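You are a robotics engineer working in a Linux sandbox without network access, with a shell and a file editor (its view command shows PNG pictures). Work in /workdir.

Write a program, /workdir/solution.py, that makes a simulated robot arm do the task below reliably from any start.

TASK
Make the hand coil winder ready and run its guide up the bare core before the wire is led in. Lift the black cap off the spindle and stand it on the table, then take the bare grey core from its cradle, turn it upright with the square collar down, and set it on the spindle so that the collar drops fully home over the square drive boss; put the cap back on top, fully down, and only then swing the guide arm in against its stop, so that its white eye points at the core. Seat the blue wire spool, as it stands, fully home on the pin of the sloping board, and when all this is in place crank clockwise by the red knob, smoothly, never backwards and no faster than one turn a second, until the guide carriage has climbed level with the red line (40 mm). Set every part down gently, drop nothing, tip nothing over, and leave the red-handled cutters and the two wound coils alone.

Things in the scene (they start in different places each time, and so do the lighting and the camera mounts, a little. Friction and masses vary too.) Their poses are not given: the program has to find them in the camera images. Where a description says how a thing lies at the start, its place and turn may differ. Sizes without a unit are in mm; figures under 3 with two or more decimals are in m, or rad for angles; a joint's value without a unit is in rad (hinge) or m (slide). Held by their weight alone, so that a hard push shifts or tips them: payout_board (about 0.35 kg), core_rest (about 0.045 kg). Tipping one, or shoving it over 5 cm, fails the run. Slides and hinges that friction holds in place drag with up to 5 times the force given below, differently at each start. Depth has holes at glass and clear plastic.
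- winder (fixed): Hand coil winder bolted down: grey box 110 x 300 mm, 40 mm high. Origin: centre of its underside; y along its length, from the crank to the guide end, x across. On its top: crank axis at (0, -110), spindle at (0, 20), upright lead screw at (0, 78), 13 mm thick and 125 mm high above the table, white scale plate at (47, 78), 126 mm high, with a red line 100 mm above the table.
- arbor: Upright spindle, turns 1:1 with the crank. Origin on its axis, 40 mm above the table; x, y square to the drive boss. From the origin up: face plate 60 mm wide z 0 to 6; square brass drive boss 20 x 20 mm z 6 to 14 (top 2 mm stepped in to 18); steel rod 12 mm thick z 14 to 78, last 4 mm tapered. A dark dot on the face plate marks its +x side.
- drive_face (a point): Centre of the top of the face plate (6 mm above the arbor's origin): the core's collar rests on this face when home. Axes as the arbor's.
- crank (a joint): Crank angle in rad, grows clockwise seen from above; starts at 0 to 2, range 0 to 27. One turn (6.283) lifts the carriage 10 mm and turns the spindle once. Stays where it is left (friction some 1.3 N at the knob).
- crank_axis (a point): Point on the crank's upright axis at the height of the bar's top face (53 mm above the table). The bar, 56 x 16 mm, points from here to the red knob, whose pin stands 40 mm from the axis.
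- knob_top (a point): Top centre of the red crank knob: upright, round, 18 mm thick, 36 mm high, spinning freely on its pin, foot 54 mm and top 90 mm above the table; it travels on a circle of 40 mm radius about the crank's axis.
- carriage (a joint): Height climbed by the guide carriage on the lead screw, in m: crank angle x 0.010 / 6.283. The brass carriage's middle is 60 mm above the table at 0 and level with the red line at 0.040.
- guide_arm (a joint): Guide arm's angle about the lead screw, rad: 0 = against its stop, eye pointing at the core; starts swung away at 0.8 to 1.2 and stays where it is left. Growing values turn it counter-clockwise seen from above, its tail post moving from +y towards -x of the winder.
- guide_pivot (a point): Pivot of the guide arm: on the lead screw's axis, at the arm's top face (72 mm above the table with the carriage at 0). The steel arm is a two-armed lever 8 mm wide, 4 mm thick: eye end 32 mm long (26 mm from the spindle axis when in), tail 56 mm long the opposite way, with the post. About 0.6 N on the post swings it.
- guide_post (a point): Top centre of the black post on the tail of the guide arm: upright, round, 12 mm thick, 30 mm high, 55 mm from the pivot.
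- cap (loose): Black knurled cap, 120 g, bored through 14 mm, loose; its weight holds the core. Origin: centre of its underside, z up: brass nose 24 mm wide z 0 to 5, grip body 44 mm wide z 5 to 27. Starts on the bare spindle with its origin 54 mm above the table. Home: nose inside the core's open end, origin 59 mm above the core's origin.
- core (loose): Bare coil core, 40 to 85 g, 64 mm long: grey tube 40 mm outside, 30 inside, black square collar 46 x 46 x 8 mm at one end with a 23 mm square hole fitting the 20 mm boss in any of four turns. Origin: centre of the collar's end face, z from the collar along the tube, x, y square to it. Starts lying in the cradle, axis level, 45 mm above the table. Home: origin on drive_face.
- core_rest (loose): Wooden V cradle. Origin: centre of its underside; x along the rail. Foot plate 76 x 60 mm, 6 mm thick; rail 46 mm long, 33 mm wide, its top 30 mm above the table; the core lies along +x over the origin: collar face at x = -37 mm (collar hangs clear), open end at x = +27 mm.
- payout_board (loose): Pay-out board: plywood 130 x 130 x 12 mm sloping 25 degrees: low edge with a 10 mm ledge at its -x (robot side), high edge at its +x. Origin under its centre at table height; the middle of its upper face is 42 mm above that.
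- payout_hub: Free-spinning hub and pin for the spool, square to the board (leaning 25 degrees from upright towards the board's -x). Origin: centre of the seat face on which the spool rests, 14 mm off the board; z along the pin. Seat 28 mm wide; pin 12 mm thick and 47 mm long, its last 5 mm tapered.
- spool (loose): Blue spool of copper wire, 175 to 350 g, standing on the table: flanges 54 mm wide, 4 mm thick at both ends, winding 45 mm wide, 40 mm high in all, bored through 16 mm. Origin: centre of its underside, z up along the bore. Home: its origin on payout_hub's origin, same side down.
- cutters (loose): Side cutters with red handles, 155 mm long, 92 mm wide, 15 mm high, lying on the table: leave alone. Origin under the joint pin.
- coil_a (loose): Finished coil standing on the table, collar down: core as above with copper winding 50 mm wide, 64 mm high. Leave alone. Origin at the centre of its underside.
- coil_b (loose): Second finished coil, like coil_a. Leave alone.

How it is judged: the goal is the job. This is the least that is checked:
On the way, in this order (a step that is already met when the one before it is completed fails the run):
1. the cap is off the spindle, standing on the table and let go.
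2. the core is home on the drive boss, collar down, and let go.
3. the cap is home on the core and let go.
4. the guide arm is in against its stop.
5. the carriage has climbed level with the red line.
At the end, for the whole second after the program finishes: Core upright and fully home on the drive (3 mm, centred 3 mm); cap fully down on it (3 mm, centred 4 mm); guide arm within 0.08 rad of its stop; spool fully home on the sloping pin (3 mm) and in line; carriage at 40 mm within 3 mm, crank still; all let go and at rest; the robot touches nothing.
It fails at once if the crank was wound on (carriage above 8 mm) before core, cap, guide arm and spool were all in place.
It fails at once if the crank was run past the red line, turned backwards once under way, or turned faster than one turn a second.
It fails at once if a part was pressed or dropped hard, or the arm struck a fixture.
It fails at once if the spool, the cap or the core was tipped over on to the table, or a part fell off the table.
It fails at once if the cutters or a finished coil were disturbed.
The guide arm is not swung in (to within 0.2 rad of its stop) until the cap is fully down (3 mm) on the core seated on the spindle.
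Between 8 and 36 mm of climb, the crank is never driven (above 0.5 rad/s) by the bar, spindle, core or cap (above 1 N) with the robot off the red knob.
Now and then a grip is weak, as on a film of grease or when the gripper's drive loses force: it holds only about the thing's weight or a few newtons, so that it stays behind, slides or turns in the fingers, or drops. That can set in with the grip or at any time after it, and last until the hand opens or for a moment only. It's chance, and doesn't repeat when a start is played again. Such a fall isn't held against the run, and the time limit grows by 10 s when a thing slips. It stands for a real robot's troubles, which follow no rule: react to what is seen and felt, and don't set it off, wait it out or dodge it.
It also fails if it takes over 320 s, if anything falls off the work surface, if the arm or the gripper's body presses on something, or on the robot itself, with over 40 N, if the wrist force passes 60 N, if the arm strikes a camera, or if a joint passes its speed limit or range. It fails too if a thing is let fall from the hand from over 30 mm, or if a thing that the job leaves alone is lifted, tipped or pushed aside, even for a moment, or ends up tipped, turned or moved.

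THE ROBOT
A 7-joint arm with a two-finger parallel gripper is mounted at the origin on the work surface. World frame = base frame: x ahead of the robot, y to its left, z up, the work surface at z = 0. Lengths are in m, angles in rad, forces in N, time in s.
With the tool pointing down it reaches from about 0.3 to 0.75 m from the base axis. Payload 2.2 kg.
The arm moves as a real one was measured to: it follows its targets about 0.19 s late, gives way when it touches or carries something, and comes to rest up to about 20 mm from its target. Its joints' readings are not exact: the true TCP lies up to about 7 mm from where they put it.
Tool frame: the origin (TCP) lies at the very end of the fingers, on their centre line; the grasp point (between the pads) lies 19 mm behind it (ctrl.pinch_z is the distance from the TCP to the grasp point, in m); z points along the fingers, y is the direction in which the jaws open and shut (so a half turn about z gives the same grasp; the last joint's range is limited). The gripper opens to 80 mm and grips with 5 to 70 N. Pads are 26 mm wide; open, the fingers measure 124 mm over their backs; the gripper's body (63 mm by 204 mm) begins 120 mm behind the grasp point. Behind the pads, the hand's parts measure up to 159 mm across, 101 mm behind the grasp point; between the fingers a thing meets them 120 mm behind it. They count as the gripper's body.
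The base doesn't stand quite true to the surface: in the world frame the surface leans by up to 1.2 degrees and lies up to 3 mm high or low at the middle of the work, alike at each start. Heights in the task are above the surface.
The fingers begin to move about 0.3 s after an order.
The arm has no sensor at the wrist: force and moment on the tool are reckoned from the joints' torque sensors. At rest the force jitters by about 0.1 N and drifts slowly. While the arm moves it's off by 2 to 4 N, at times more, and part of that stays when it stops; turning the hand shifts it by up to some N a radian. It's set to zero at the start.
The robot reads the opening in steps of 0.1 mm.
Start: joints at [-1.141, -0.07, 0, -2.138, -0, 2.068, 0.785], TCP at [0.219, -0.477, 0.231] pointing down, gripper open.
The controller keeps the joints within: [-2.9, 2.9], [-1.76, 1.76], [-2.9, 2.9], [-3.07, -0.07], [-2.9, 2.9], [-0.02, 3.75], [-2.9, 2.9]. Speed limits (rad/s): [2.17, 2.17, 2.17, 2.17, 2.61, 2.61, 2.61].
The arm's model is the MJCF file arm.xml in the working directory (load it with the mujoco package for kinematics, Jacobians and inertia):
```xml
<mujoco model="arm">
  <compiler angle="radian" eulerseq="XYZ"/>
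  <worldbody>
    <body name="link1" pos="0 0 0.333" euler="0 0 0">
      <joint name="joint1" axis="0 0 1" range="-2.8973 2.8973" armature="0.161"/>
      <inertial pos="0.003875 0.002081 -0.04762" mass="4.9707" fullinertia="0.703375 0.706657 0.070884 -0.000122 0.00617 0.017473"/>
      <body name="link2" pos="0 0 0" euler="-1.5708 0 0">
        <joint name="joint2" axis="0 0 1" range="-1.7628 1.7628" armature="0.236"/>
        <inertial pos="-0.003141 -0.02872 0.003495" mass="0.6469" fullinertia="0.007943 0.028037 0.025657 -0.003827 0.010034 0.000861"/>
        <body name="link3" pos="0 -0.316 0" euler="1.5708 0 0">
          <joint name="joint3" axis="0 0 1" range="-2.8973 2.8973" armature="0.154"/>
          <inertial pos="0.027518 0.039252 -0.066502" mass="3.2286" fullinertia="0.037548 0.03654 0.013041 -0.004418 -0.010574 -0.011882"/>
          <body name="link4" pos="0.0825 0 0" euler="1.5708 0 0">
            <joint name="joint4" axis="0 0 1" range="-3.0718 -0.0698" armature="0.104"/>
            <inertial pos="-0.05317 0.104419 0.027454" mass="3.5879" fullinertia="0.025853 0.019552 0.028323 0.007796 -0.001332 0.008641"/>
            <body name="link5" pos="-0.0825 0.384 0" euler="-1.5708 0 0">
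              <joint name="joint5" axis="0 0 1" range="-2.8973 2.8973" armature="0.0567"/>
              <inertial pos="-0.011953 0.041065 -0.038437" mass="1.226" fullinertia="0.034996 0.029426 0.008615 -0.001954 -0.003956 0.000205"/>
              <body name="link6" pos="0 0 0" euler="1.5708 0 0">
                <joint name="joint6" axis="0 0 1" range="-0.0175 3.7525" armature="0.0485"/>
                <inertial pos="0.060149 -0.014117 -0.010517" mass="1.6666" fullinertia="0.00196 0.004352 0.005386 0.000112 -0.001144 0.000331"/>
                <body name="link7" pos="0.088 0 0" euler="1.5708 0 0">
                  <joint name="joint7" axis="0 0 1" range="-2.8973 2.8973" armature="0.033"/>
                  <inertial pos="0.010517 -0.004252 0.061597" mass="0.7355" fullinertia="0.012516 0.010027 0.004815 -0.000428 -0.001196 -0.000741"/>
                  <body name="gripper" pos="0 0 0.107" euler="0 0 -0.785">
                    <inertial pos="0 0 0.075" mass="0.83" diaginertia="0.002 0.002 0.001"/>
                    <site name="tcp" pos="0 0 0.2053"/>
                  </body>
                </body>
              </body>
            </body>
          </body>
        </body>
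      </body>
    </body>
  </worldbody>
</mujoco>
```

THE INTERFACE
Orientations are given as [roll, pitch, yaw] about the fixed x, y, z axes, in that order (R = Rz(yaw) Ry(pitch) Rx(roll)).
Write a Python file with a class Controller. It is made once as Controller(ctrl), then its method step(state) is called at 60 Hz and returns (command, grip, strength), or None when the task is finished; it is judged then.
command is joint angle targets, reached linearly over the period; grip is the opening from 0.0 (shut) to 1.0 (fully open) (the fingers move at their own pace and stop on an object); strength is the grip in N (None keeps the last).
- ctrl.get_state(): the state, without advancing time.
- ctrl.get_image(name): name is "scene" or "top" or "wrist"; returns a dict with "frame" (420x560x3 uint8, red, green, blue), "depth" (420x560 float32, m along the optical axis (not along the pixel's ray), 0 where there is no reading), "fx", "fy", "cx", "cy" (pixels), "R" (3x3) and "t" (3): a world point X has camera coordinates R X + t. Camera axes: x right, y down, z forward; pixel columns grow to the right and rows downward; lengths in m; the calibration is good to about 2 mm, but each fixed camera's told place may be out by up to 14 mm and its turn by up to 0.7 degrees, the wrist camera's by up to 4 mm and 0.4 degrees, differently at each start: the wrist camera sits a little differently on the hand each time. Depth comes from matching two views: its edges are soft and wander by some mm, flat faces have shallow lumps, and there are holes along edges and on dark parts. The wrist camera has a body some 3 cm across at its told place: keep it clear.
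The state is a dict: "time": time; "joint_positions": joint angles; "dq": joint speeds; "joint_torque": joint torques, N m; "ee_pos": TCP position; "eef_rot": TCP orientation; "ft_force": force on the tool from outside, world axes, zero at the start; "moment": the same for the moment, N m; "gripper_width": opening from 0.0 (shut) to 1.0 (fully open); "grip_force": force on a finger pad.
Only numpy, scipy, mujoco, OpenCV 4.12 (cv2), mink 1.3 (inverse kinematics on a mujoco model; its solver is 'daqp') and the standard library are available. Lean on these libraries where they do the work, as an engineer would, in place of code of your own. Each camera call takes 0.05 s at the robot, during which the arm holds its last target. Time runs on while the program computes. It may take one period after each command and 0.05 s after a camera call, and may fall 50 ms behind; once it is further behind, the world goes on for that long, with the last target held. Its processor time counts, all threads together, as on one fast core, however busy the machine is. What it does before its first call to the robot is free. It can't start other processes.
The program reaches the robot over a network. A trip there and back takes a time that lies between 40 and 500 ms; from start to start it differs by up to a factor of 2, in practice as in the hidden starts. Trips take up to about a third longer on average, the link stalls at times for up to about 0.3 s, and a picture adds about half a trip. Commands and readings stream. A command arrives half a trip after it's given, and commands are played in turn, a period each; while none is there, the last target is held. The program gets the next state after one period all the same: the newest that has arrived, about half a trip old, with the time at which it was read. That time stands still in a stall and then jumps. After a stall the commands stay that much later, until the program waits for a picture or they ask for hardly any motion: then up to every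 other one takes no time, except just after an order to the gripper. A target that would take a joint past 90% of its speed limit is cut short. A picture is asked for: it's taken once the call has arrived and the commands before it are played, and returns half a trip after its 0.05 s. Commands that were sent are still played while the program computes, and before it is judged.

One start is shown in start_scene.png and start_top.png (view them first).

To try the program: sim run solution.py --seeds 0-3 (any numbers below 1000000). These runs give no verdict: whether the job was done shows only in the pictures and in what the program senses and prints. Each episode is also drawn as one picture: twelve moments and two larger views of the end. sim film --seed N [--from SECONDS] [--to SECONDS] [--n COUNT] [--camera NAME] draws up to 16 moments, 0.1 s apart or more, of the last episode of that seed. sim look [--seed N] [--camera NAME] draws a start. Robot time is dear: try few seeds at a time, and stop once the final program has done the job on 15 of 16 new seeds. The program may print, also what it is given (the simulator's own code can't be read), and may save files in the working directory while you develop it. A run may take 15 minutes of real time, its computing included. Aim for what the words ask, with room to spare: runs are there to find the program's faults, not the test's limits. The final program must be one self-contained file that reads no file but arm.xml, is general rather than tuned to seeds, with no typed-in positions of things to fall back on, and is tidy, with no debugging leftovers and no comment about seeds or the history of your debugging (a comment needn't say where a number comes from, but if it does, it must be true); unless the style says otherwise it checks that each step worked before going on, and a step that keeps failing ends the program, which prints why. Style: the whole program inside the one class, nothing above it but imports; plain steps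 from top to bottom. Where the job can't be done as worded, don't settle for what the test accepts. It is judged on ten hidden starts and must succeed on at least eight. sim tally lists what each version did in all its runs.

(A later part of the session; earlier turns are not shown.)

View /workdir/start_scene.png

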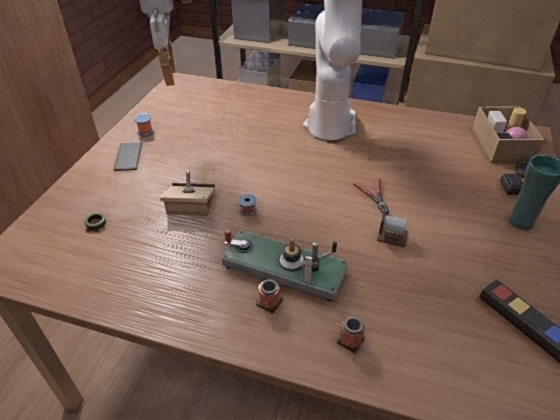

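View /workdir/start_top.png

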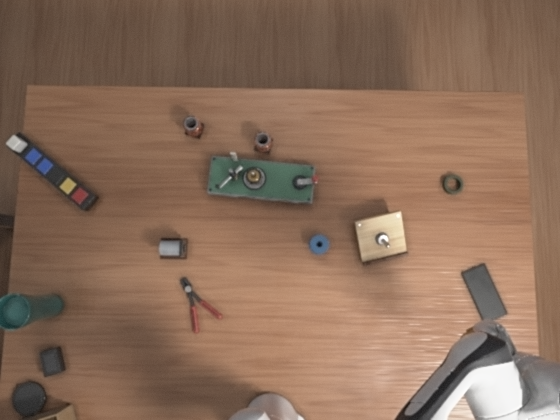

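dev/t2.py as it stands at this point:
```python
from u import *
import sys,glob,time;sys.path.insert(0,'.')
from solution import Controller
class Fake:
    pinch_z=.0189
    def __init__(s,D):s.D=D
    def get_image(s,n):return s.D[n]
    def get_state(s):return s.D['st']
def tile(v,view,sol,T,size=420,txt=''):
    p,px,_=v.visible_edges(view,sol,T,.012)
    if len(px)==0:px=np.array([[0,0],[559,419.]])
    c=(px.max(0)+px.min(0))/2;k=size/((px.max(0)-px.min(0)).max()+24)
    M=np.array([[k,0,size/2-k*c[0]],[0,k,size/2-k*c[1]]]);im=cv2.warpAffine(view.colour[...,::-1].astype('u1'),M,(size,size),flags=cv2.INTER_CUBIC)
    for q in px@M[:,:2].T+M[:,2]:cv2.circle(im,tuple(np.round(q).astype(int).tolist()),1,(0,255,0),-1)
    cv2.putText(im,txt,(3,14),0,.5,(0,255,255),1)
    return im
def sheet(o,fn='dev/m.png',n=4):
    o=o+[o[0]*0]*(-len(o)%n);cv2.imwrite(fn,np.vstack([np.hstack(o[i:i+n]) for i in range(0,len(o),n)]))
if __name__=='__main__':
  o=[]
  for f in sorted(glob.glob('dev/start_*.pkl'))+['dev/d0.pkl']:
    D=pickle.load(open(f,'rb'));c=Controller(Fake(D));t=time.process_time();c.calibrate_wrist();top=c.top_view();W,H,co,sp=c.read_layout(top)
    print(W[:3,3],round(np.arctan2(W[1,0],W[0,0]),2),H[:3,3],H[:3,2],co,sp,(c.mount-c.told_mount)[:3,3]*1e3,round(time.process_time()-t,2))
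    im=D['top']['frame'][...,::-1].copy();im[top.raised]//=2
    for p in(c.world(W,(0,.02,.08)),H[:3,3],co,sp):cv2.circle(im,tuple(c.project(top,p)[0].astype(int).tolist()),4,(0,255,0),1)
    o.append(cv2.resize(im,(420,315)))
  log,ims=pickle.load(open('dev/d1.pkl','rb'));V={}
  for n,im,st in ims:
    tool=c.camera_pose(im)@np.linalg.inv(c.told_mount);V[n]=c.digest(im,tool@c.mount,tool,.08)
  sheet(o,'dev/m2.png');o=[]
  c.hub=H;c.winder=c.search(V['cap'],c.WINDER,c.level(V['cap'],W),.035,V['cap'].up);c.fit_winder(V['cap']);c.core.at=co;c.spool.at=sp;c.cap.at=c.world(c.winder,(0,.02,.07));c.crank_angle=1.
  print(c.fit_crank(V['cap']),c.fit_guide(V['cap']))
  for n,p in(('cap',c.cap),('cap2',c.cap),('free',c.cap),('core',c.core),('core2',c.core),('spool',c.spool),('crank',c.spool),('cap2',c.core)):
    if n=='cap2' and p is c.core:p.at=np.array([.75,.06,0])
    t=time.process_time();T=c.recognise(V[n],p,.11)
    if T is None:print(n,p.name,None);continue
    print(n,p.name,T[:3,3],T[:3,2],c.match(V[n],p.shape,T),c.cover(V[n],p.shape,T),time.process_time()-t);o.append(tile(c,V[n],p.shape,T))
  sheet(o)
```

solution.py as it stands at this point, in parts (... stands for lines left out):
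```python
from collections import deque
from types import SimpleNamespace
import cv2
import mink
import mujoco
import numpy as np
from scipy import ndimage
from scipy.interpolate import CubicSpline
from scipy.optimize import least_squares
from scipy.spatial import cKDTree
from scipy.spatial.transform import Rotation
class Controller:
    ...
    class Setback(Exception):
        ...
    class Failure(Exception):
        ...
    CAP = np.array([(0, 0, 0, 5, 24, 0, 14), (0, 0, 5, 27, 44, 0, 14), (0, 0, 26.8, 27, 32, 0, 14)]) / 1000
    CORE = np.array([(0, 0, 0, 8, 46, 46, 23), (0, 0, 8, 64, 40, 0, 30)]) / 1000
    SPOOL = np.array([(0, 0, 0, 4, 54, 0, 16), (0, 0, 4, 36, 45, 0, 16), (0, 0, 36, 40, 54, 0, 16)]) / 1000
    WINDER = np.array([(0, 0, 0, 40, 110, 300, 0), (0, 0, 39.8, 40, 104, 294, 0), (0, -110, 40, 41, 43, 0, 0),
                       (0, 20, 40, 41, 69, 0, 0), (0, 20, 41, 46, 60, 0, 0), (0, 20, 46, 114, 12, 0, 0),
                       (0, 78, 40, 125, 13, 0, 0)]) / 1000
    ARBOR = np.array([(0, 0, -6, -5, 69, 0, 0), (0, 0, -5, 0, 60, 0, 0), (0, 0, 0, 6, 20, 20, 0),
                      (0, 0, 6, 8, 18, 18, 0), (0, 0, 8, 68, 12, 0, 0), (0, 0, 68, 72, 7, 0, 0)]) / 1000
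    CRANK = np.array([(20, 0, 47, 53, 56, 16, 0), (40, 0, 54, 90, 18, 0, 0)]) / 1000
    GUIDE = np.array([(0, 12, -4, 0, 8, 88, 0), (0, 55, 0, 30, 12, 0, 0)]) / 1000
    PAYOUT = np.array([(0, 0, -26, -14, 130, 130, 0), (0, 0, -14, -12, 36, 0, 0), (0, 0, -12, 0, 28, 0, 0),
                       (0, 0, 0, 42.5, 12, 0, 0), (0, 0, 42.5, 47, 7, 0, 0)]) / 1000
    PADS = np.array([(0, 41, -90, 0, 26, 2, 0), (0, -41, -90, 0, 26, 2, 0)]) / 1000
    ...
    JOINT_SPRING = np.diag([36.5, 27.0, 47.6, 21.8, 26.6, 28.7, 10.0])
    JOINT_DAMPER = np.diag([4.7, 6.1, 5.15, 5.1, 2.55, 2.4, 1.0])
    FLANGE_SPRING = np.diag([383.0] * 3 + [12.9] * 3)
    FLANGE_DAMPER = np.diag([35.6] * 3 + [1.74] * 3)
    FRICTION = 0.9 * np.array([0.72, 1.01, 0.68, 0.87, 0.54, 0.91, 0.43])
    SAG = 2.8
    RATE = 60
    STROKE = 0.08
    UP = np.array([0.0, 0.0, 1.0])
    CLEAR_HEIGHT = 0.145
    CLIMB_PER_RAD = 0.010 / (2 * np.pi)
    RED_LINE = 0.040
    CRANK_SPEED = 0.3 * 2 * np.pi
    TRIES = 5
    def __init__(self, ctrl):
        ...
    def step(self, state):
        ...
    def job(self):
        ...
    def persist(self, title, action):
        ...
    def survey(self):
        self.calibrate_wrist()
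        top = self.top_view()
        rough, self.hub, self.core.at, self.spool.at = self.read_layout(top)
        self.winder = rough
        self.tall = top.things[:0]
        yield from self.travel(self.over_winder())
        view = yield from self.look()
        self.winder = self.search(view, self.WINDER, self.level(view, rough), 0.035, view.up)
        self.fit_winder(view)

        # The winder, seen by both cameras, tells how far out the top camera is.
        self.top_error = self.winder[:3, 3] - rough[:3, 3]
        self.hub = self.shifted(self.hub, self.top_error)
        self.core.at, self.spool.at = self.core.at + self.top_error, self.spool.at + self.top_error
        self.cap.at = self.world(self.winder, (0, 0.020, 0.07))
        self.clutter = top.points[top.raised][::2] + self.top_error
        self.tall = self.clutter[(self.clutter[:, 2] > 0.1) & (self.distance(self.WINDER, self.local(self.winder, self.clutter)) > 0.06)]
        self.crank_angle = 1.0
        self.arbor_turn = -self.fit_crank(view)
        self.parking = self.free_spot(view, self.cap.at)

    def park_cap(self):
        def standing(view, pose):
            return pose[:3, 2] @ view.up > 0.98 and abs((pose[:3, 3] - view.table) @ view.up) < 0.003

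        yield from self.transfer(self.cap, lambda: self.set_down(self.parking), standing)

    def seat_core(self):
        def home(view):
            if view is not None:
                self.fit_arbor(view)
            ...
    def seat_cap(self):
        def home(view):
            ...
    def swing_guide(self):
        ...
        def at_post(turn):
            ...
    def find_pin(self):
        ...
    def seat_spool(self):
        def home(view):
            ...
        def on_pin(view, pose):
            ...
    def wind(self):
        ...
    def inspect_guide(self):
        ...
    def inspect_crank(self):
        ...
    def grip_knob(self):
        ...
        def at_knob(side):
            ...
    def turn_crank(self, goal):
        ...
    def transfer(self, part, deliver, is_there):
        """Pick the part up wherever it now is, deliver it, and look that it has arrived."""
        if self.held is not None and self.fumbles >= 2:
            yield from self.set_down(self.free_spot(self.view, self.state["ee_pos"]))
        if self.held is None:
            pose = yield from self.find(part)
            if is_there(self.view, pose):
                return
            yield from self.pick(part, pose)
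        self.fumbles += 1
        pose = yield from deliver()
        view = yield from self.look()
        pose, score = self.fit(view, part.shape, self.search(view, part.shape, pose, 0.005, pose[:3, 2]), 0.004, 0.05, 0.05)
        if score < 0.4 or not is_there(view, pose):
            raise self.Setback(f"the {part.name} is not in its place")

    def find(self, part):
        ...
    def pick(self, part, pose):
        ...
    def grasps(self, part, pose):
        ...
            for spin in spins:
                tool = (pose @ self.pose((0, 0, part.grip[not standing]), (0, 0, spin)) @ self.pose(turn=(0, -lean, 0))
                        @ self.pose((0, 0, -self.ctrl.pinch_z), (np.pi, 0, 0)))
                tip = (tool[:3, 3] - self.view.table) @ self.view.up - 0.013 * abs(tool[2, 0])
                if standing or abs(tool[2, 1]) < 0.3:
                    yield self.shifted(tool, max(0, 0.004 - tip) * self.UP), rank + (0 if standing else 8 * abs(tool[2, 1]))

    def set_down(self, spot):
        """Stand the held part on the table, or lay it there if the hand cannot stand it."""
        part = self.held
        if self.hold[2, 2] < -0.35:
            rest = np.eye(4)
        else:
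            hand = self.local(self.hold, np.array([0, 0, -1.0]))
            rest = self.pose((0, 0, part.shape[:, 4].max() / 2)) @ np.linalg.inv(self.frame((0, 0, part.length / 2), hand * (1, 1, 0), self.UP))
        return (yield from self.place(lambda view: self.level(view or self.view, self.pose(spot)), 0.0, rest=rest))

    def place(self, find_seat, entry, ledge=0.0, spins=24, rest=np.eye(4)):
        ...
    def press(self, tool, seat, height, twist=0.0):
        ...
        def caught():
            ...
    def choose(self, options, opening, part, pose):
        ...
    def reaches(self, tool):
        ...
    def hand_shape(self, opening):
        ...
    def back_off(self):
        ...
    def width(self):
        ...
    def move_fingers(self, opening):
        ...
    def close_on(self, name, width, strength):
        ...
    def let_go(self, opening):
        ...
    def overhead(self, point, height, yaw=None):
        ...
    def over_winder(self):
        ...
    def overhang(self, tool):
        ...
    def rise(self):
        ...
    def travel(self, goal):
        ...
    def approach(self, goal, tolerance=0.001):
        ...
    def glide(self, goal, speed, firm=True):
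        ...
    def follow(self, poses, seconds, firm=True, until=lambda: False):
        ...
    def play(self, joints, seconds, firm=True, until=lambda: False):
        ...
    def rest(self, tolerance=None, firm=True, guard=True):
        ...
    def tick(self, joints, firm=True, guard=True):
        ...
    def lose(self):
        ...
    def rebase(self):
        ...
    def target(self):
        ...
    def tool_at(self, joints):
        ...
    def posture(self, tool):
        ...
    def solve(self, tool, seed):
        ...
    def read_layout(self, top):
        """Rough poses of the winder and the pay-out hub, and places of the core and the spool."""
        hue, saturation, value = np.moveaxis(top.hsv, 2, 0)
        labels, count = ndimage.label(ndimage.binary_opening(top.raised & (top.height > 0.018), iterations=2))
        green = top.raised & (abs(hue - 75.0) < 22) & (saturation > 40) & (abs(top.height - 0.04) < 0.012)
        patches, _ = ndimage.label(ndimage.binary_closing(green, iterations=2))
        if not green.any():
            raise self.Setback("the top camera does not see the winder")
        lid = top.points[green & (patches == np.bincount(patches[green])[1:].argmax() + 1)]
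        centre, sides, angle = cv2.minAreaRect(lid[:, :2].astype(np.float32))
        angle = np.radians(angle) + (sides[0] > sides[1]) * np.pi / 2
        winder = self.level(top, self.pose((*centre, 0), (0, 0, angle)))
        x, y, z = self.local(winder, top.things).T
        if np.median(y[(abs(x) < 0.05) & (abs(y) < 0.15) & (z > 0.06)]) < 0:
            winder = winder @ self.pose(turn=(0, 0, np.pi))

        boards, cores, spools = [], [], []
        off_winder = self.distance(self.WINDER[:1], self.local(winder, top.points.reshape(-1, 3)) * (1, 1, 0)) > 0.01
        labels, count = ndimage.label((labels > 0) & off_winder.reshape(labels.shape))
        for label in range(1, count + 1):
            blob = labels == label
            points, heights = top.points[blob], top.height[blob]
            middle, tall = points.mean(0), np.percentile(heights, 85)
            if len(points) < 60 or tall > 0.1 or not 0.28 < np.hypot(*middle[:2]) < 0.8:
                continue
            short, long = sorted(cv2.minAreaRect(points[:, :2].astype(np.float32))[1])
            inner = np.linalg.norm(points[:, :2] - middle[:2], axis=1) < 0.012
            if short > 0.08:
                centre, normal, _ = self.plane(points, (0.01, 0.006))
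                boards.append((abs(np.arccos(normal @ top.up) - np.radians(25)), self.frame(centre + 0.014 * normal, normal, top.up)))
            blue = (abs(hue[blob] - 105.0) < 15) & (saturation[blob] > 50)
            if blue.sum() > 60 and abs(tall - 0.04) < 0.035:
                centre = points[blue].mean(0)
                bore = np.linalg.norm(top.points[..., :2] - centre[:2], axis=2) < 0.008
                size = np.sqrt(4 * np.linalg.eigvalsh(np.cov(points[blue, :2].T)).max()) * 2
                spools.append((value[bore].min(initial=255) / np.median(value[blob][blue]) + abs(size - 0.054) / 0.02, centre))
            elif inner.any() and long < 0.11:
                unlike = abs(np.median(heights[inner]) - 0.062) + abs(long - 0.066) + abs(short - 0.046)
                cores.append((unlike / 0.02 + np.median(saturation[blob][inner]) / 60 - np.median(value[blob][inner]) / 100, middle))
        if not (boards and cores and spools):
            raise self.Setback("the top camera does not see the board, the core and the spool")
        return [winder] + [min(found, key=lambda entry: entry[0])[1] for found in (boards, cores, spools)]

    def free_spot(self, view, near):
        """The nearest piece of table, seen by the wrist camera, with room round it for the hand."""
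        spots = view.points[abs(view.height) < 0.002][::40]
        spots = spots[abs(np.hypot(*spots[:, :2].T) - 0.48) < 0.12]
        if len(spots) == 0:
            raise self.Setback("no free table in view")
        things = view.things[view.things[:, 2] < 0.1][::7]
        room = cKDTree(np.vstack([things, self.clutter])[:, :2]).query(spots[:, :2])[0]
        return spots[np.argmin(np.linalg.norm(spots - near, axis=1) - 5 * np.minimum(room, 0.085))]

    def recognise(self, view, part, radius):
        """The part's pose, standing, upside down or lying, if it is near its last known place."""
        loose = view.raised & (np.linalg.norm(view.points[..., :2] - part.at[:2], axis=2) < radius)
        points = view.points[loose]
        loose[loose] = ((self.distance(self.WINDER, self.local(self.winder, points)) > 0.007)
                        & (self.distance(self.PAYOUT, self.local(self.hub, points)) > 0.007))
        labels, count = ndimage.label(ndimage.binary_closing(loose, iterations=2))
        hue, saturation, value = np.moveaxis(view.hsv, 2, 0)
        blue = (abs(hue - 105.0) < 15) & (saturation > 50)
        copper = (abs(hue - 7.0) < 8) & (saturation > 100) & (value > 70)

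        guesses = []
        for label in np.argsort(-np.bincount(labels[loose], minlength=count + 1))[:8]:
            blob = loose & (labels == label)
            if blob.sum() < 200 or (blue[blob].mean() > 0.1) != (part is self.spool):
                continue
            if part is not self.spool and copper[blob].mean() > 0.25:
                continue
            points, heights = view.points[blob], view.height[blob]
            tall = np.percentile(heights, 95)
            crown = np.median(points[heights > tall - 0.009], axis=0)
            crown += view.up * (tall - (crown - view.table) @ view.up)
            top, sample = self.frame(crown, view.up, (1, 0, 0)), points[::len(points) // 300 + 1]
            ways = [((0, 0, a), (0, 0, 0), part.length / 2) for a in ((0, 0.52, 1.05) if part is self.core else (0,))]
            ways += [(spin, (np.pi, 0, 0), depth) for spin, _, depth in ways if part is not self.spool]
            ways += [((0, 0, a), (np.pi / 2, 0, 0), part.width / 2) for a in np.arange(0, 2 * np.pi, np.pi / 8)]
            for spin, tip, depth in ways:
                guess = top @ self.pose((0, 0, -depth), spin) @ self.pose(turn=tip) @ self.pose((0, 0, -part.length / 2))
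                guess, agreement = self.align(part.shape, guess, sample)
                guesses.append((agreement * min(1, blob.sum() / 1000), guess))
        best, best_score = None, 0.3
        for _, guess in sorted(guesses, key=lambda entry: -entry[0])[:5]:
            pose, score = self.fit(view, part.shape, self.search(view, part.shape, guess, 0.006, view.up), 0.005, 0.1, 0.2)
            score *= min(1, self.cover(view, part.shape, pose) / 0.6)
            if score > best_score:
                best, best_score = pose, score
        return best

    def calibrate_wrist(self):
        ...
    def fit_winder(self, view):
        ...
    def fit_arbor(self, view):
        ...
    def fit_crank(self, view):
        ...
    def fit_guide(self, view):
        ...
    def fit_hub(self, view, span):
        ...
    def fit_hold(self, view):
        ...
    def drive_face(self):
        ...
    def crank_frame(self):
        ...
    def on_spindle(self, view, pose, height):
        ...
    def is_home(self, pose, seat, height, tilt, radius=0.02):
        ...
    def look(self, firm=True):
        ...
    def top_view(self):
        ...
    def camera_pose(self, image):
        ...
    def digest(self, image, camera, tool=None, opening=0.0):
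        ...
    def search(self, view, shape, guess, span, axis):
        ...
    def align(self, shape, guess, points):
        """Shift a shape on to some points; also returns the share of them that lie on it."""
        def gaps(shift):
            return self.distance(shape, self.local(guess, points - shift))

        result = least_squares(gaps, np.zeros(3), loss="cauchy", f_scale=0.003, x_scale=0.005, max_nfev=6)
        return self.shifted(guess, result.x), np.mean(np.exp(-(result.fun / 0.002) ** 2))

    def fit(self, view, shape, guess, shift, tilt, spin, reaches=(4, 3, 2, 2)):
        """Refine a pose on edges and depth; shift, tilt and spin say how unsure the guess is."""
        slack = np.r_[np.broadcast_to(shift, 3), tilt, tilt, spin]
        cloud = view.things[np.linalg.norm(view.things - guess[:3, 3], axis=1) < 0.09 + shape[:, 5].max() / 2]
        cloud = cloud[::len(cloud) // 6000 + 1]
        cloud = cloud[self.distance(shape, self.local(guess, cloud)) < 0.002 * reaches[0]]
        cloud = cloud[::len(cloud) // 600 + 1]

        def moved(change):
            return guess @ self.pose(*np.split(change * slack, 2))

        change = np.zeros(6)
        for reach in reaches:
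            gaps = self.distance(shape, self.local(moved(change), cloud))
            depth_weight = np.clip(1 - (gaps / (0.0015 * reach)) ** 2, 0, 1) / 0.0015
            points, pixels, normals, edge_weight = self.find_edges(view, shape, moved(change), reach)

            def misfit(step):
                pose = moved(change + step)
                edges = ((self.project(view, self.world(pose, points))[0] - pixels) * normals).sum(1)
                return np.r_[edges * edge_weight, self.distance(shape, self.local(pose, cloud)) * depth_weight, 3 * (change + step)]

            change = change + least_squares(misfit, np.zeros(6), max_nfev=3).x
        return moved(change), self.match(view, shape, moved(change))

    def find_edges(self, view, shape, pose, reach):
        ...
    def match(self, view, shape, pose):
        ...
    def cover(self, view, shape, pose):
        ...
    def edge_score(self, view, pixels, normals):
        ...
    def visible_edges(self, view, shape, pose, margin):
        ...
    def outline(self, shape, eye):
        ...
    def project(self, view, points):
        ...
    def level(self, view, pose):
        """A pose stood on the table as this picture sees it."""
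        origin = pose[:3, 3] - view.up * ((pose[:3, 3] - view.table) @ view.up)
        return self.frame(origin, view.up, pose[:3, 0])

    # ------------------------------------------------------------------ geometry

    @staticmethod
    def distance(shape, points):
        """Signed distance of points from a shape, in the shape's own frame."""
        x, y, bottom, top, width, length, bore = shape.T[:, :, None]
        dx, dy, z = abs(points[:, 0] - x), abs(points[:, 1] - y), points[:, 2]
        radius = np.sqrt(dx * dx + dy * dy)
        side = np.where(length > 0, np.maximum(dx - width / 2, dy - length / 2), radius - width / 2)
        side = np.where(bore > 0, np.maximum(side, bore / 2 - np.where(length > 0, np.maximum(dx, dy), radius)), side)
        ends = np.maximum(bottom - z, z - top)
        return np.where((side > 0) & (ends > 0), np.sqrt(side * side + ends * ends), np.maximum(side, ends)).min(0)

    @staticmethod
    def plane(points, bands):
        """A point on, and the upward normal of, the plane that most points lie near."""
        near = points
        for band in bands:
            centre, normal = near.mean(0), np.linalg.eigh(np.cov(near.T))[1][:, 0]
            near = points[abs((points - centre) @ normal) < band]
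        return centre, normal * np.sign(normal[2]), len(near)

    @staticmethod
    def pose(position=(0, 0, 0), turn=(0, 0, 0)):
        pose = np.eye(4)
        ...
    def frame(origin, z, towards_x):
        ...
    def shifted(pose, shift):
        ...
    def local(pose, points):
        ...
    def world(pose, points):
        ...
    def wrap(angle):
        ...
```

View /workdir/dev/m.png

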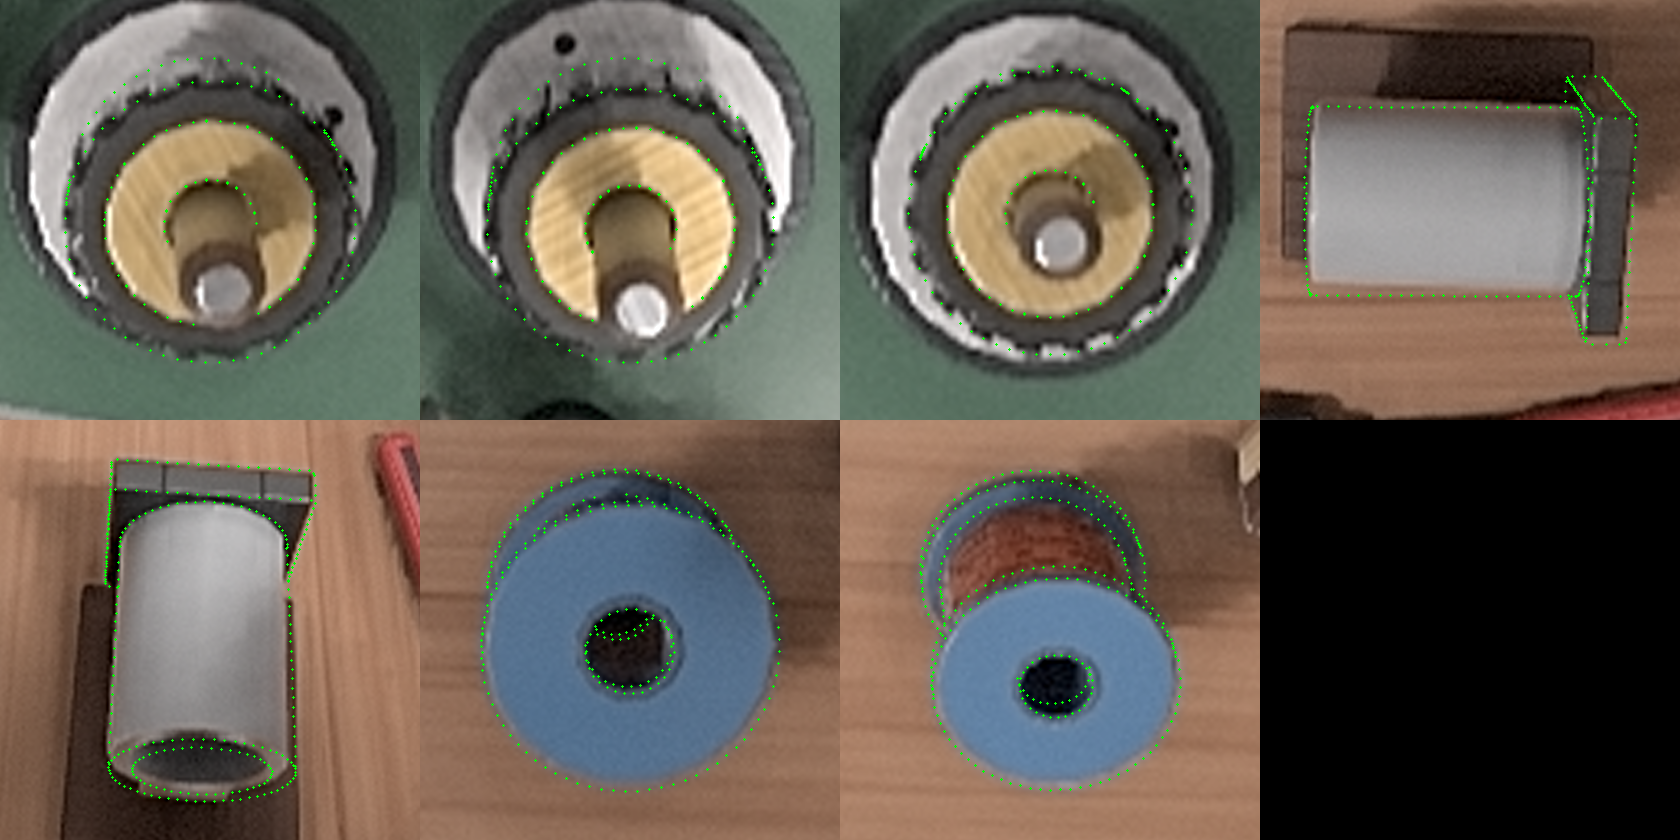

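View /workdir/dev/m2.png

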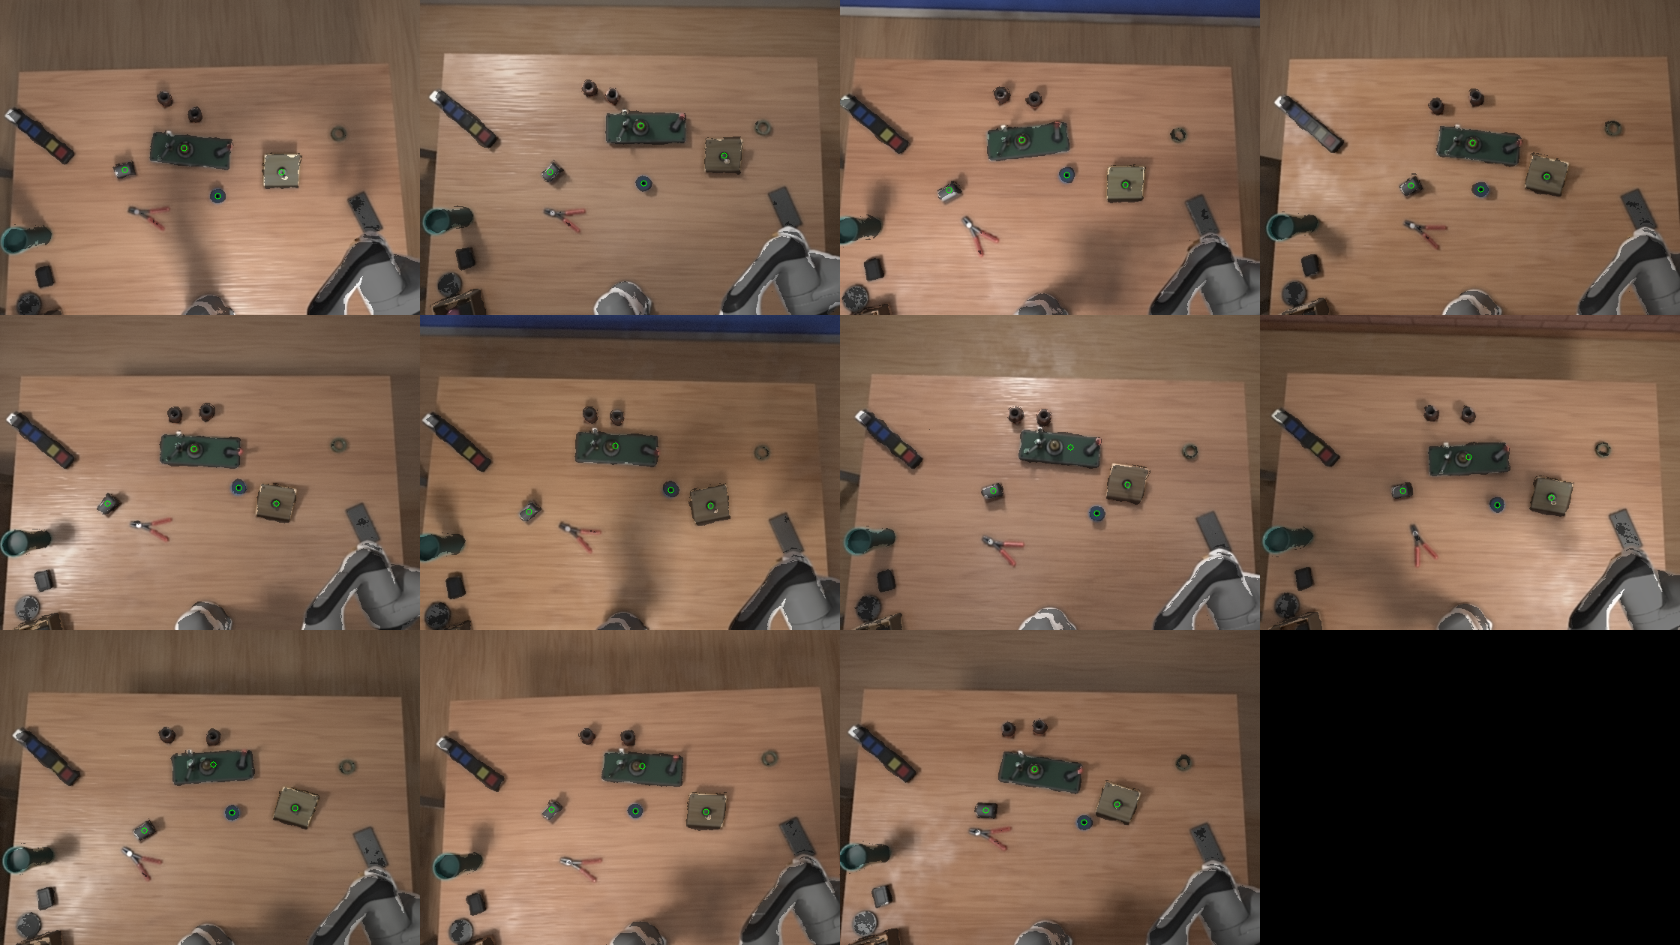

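```bash
cd /workdir; cat > dev/ed.py <<'E'
def edit(*pairs,fn='solution.py'):
    s=open(fn).read()
    for a,b in zip(pairs[::2],pairs[1::2]):
        assert s.count(a)==1,(s.count(a),a)
        s=s.replace(a,b)
    open(fn,'w').write(s)
def between(a,b,new,fn='solution.py'):
    s=open(fn).read();assert s.count(a)==1,(s.count(a),a);i=s.index(a);j=s.index(b,i+1)
    open(fn,'w').write(s[:i]+new+s[j:])
E
cat > /tmp/e.py <<'E'
import sys;sys.path.insert(0,'dev')
from ed import *
edit("ndimage.binary_closing(green, iterations=2)","ndimage.binary_dilation(green, iterations=8)",
"""        def gaps(shift):
            return self.distance(shape, self.local(guess, points - shift))""","""        def gaps(shift):
            return self.distance(self.filled(shape), self.local(guess, points - shift))""",
"""        cloud = cloud[self.distance(shape, self.local(guess, cloud)) < 0.002 * reaches[0]]""","""        body = self.filled(shape)
        cloud = cloud[abs(self.distance(body, self.local(guess, cloud))) < 0.002 * reaches[0]]""",
"gaps = self.distance(shape, self.local(moved(change), cloud))","gaps = self.distance(body, self.local(moved(change), cloud))",
"self.distance(shape, self.local(pose, cloud)) * depth_weight","self.distance(body, self.local(pose, cloud)) * depth_weight",
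"""    @staticmethod
    def plane(""","""    @staticmethod
    def filled(shape):
        \"\"\"The shape without its bore, so that depth is matched to its outside only.\"\"\"
        return shape * (1, 1, 1, 1, 1, 1, 0)

    @staticmethod
    def plane(""",
"""        self.tall = top.things[:0]
        yield""","""        self.tool_at(self.state["joint_positions"])
        links = np.vstack([self.data.xpos, self.data.site_xpos])
        off_arm = cKDTree(np.linspace(links[:-1], links[1:], 12).reshape(-1, 3)).query(top.things)[0] > 0.17
        self.tall = top.things[off_arm & (top.things[:, 2] > 0.1) & (self.distance(self.WINDER, self.local(rough, top.things)) > 0.06)]
        yield""",
"""        self.top_error = self.winder[:3, 3] - rough[:3, 3]
        self.hub = self.shifted(self.hub, self.top_error)
        self.core.at, self.spool.at = self.core.at + self.top_error, self.spool.at + self.top_error
""","""        error = self.winder[:3, 3] - rough[:3, 3]
        self.hub, self.tall = self.shifted(self.hub, error), self.tall + error
        self.core.at, self.spool.at = self.core.at + error, self.spool.at + error
""",
"""        self.clutter = top.points[top.raised][::2] + self.top_error
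        self.tall = self.clutter[(self.clutter[:, 2] > 0.1) & (self.distance(self.WINDER, self.local(self.winder, self.clutter)) > 0.06)]
""","""        self.spots, self.room = self.map_table(top, error)
""",
"""        self.parking = self.free_spot(view, self.cap.at)
""","",
"lambda: self.set_down(self.parking)","self.set_down",
"self.set_down(self.free_spot(self.view, self.state[\"ee_pos\"]))","self.set_down()",
"def set_down(self, spot):","def set_down(self):",
"""        part = self.held
        if self.hold[2, 2] < -0.35:""","""        part, spot = self.held, self.free_spot()
        if self.hold[2, 2] < -0.35:""",
"        labels, count = ndimage.label(ndimage.binary_opening(top.raised & (top.height > 0.018), iterations=2))\n","",
"""        labels, count = ndimage.label((labels > 0) & off_winder.reshape(labels.shape))""","""        standing = ndimage.binary_opening(ndimage.binary_closing(top.height > 0.018), iterations=2)
        labels, count = ndimage.label(standing & off_winder.reshape(standing.shape))""",
"""            blob = labels == label
            points, heights = top.points[blob], top.height[blob]
            middle, tall = points.mean(0), np.percentile(heights, 85)
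            if len(points) < 60 or tall""","""            blob = (labels == label) & (top.height > 0.018)
            if blob.sum() < 60:
                continue
            points, heights = top.points[blob], top.height[blob]
            middle, tall = points.mean(0), np.percentile(heights, 85)
            if tall""",
)
between("    def free_spot(","    def recognise(",'''    def map_table(self, top, error):
        """Points of the table within easy reach, and how far each is from anything lying there."""
        colour = cv2.cvtColor(cv2.blur(top.colour.astype(np.uint8), (3, 3)), cv2.COLOR_RGB2LAB)
        light, red, yellow = np.moveaxis(colour.astype(float) - cv2.medianBlur(colour, 41), 2, 0)
        taken = ndimage.binary_opening(top.raised | (light < -35) | (red > 8) | (yellow < -10) & (light < 10), np.ones((2, 2)))
        room = ndimage.distance_transform_edt(~taken) * top.front / top.focal[0]
        handy = (abs(np.hypot(top.points[..., 0], top.points[..., 1]) - 0.48) < 0.1) & (abs(top.height) < 0.01)
        return top.points[handy] + error, room[handy]

    def free_spot(self):
        """The nearest piece of table with room round it for the hand."""
        room = np.minimum(self.room, 0.075)
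        for part in (self.cap, self.core, self.spool):
            if part is not self.held:
                room = np.minimum(room, np.linalg.norm(self.spots[:, :2] - part.at[:2], axis=1) - 0.03)
        return self.spots[np.argmin(np.linalg.norm(self.spots - self.state["ee_pos"], axis=1) - 8 * room)]

''')
edit("""    o.append(cv2.resize(im,(420,315)))""","""    c.spots,c.room=c.map_table(top,0);c.core.at=co;c.spool.at=sp;c.held=c.cap;c.state={'ee_pos':c.world(W,(0,.02,.15))}
    for p in c.project(top,c.spots[c.room>.075])[0].astype(int):im[p[1],p[0],0]=255
    cv2.circle(im,tuple(c.project(top,c.free_spot())[0].astype(int).tolist()),8,(0,255,255),2)
    o.append(cv2.resize(im,(420,315)))""",fn='dev/t2.py')
E
python /tmp/e.py; python dev/t2.py | tail -9
cat > dev/tail.py <<'E'


import pickle, time, traceback
Base = Controller
class Controller(Base):
    def __init__(s, ctrl):
        s.L = dict(log=[], ims=[], fits=[], ev=[])
        outer = s
        class Wrap:
            pinch_z = ctrl.pinch_z
            get_state = staticmethod(ctrl.get_state)
            def get_image(_, n):
                im = ctrl.get_image(n)
                outer.L['ims'].append((n, dict(im, depth=(im['depth'] * 2e4).clip(0, 65535).astype('u2')), ctrl.get_state(), len(outer.L['log'])))
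                return im
        Base.__init__(s, Wrap())
    def fit(s, view, shape, guess, *a, **k):
        T, sc = Base.fit(s, view, shape, guess, *a, **k)
        import sys
        s.L['fits'].append((len(s.L['ims']) - 1, shape, guess, T, sc, sys._getframe(1).f_code.co_name, view.camera, view.tool))
        return T, sc
    def step(s, st):
        try:
            r = Base.step(s, st)
        except Exception:
            traceback.print_exc(); print(traceback.format_exc()); r = None
        if r is not None:
            g, names = s.plan, []
            while g is not None and hasattr(g, 'gi_code'):
                names.append(g.gi_code.co_name); g = g.gi_yieldfrom
            s.L['log'].append((st, r[0].copy(), s.path[-1].copy(), r[1], r[2], s.trim.copy(), s.sense.copy(), '/'.join(names[2:]), s.held and s.held.name))
        if r is None or len(s.L['log']) % 1500 == 0:
            s.L['mount'] = (s.mount, s.told_mount)
            if not hasattr(s, 'fn'):
                s.fn = '/workdir/dev/runs/%d.pkl' % (abs(s.L['ims'][1][1]['t'][0]) * 1e7 % 1e5); print(s.fn)
            s.pending = True
        if r is None or (getattr(s, 'pending', 0) and s.L['log'][-1][7].endswith('look/tick') ):
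            s.pending = False
            pickle.dump(s.L, open(s.fn, 'wb'))
        return r
E
mkdir -p dev/runs; cat > dev/run.sh <<'E'
cd /workdir; cat solution.py dev/tail.py $2 > dev/logged.py; sim run dev/logged.py --seeds $1
E
```

View /workdir/dev/m2.png

```text
0.8343176449895933 (np.float64(1.1643323208235237), np.float64(0.0013641659000323476))
cap cap [0.6218 0.0511 0.0555] [-0.0363  0.0108  0.9993] 0.7377844753872059 0.6015304555619455 0.5515572930000001
cap2 cap [0.623  0.0501 0.0557] [-0.0392  0.0329  0.9987] 0.7828516804454221 0.6249913059325113 0.7692601990000014
free cap [0.6222 0.0508 0.0562] [-0.0248  0.0224  0.9994] 0.7708910716240192 0.6529651397102664 0.6263015540000012
core core [0.4705 0.1991 0.0415] [ 0.0373  0.9993 -0.0094] 0.655541777191311 0.7277838522721448 0.48780846300000036
core2 core [0.4719 0.1989 0.041 ] [ 0.0248  0.9996 -0.0156] 0.8383326971866704 0.7501657992905537 0.5990588099999989
spool spool [ 0.4321 -0.1366  0.0018] [-0.0315  0.0174  0.9994] 0.7135866178267808 0.7070614528026001 0.6509596870000003
crank spool [ 0.4331 -0.1353  0.0002] [-0.025   0.0198  0.9995] 0.6793295947067057 0.6929707062295424 0.6253877149999987
cap2 core None
```

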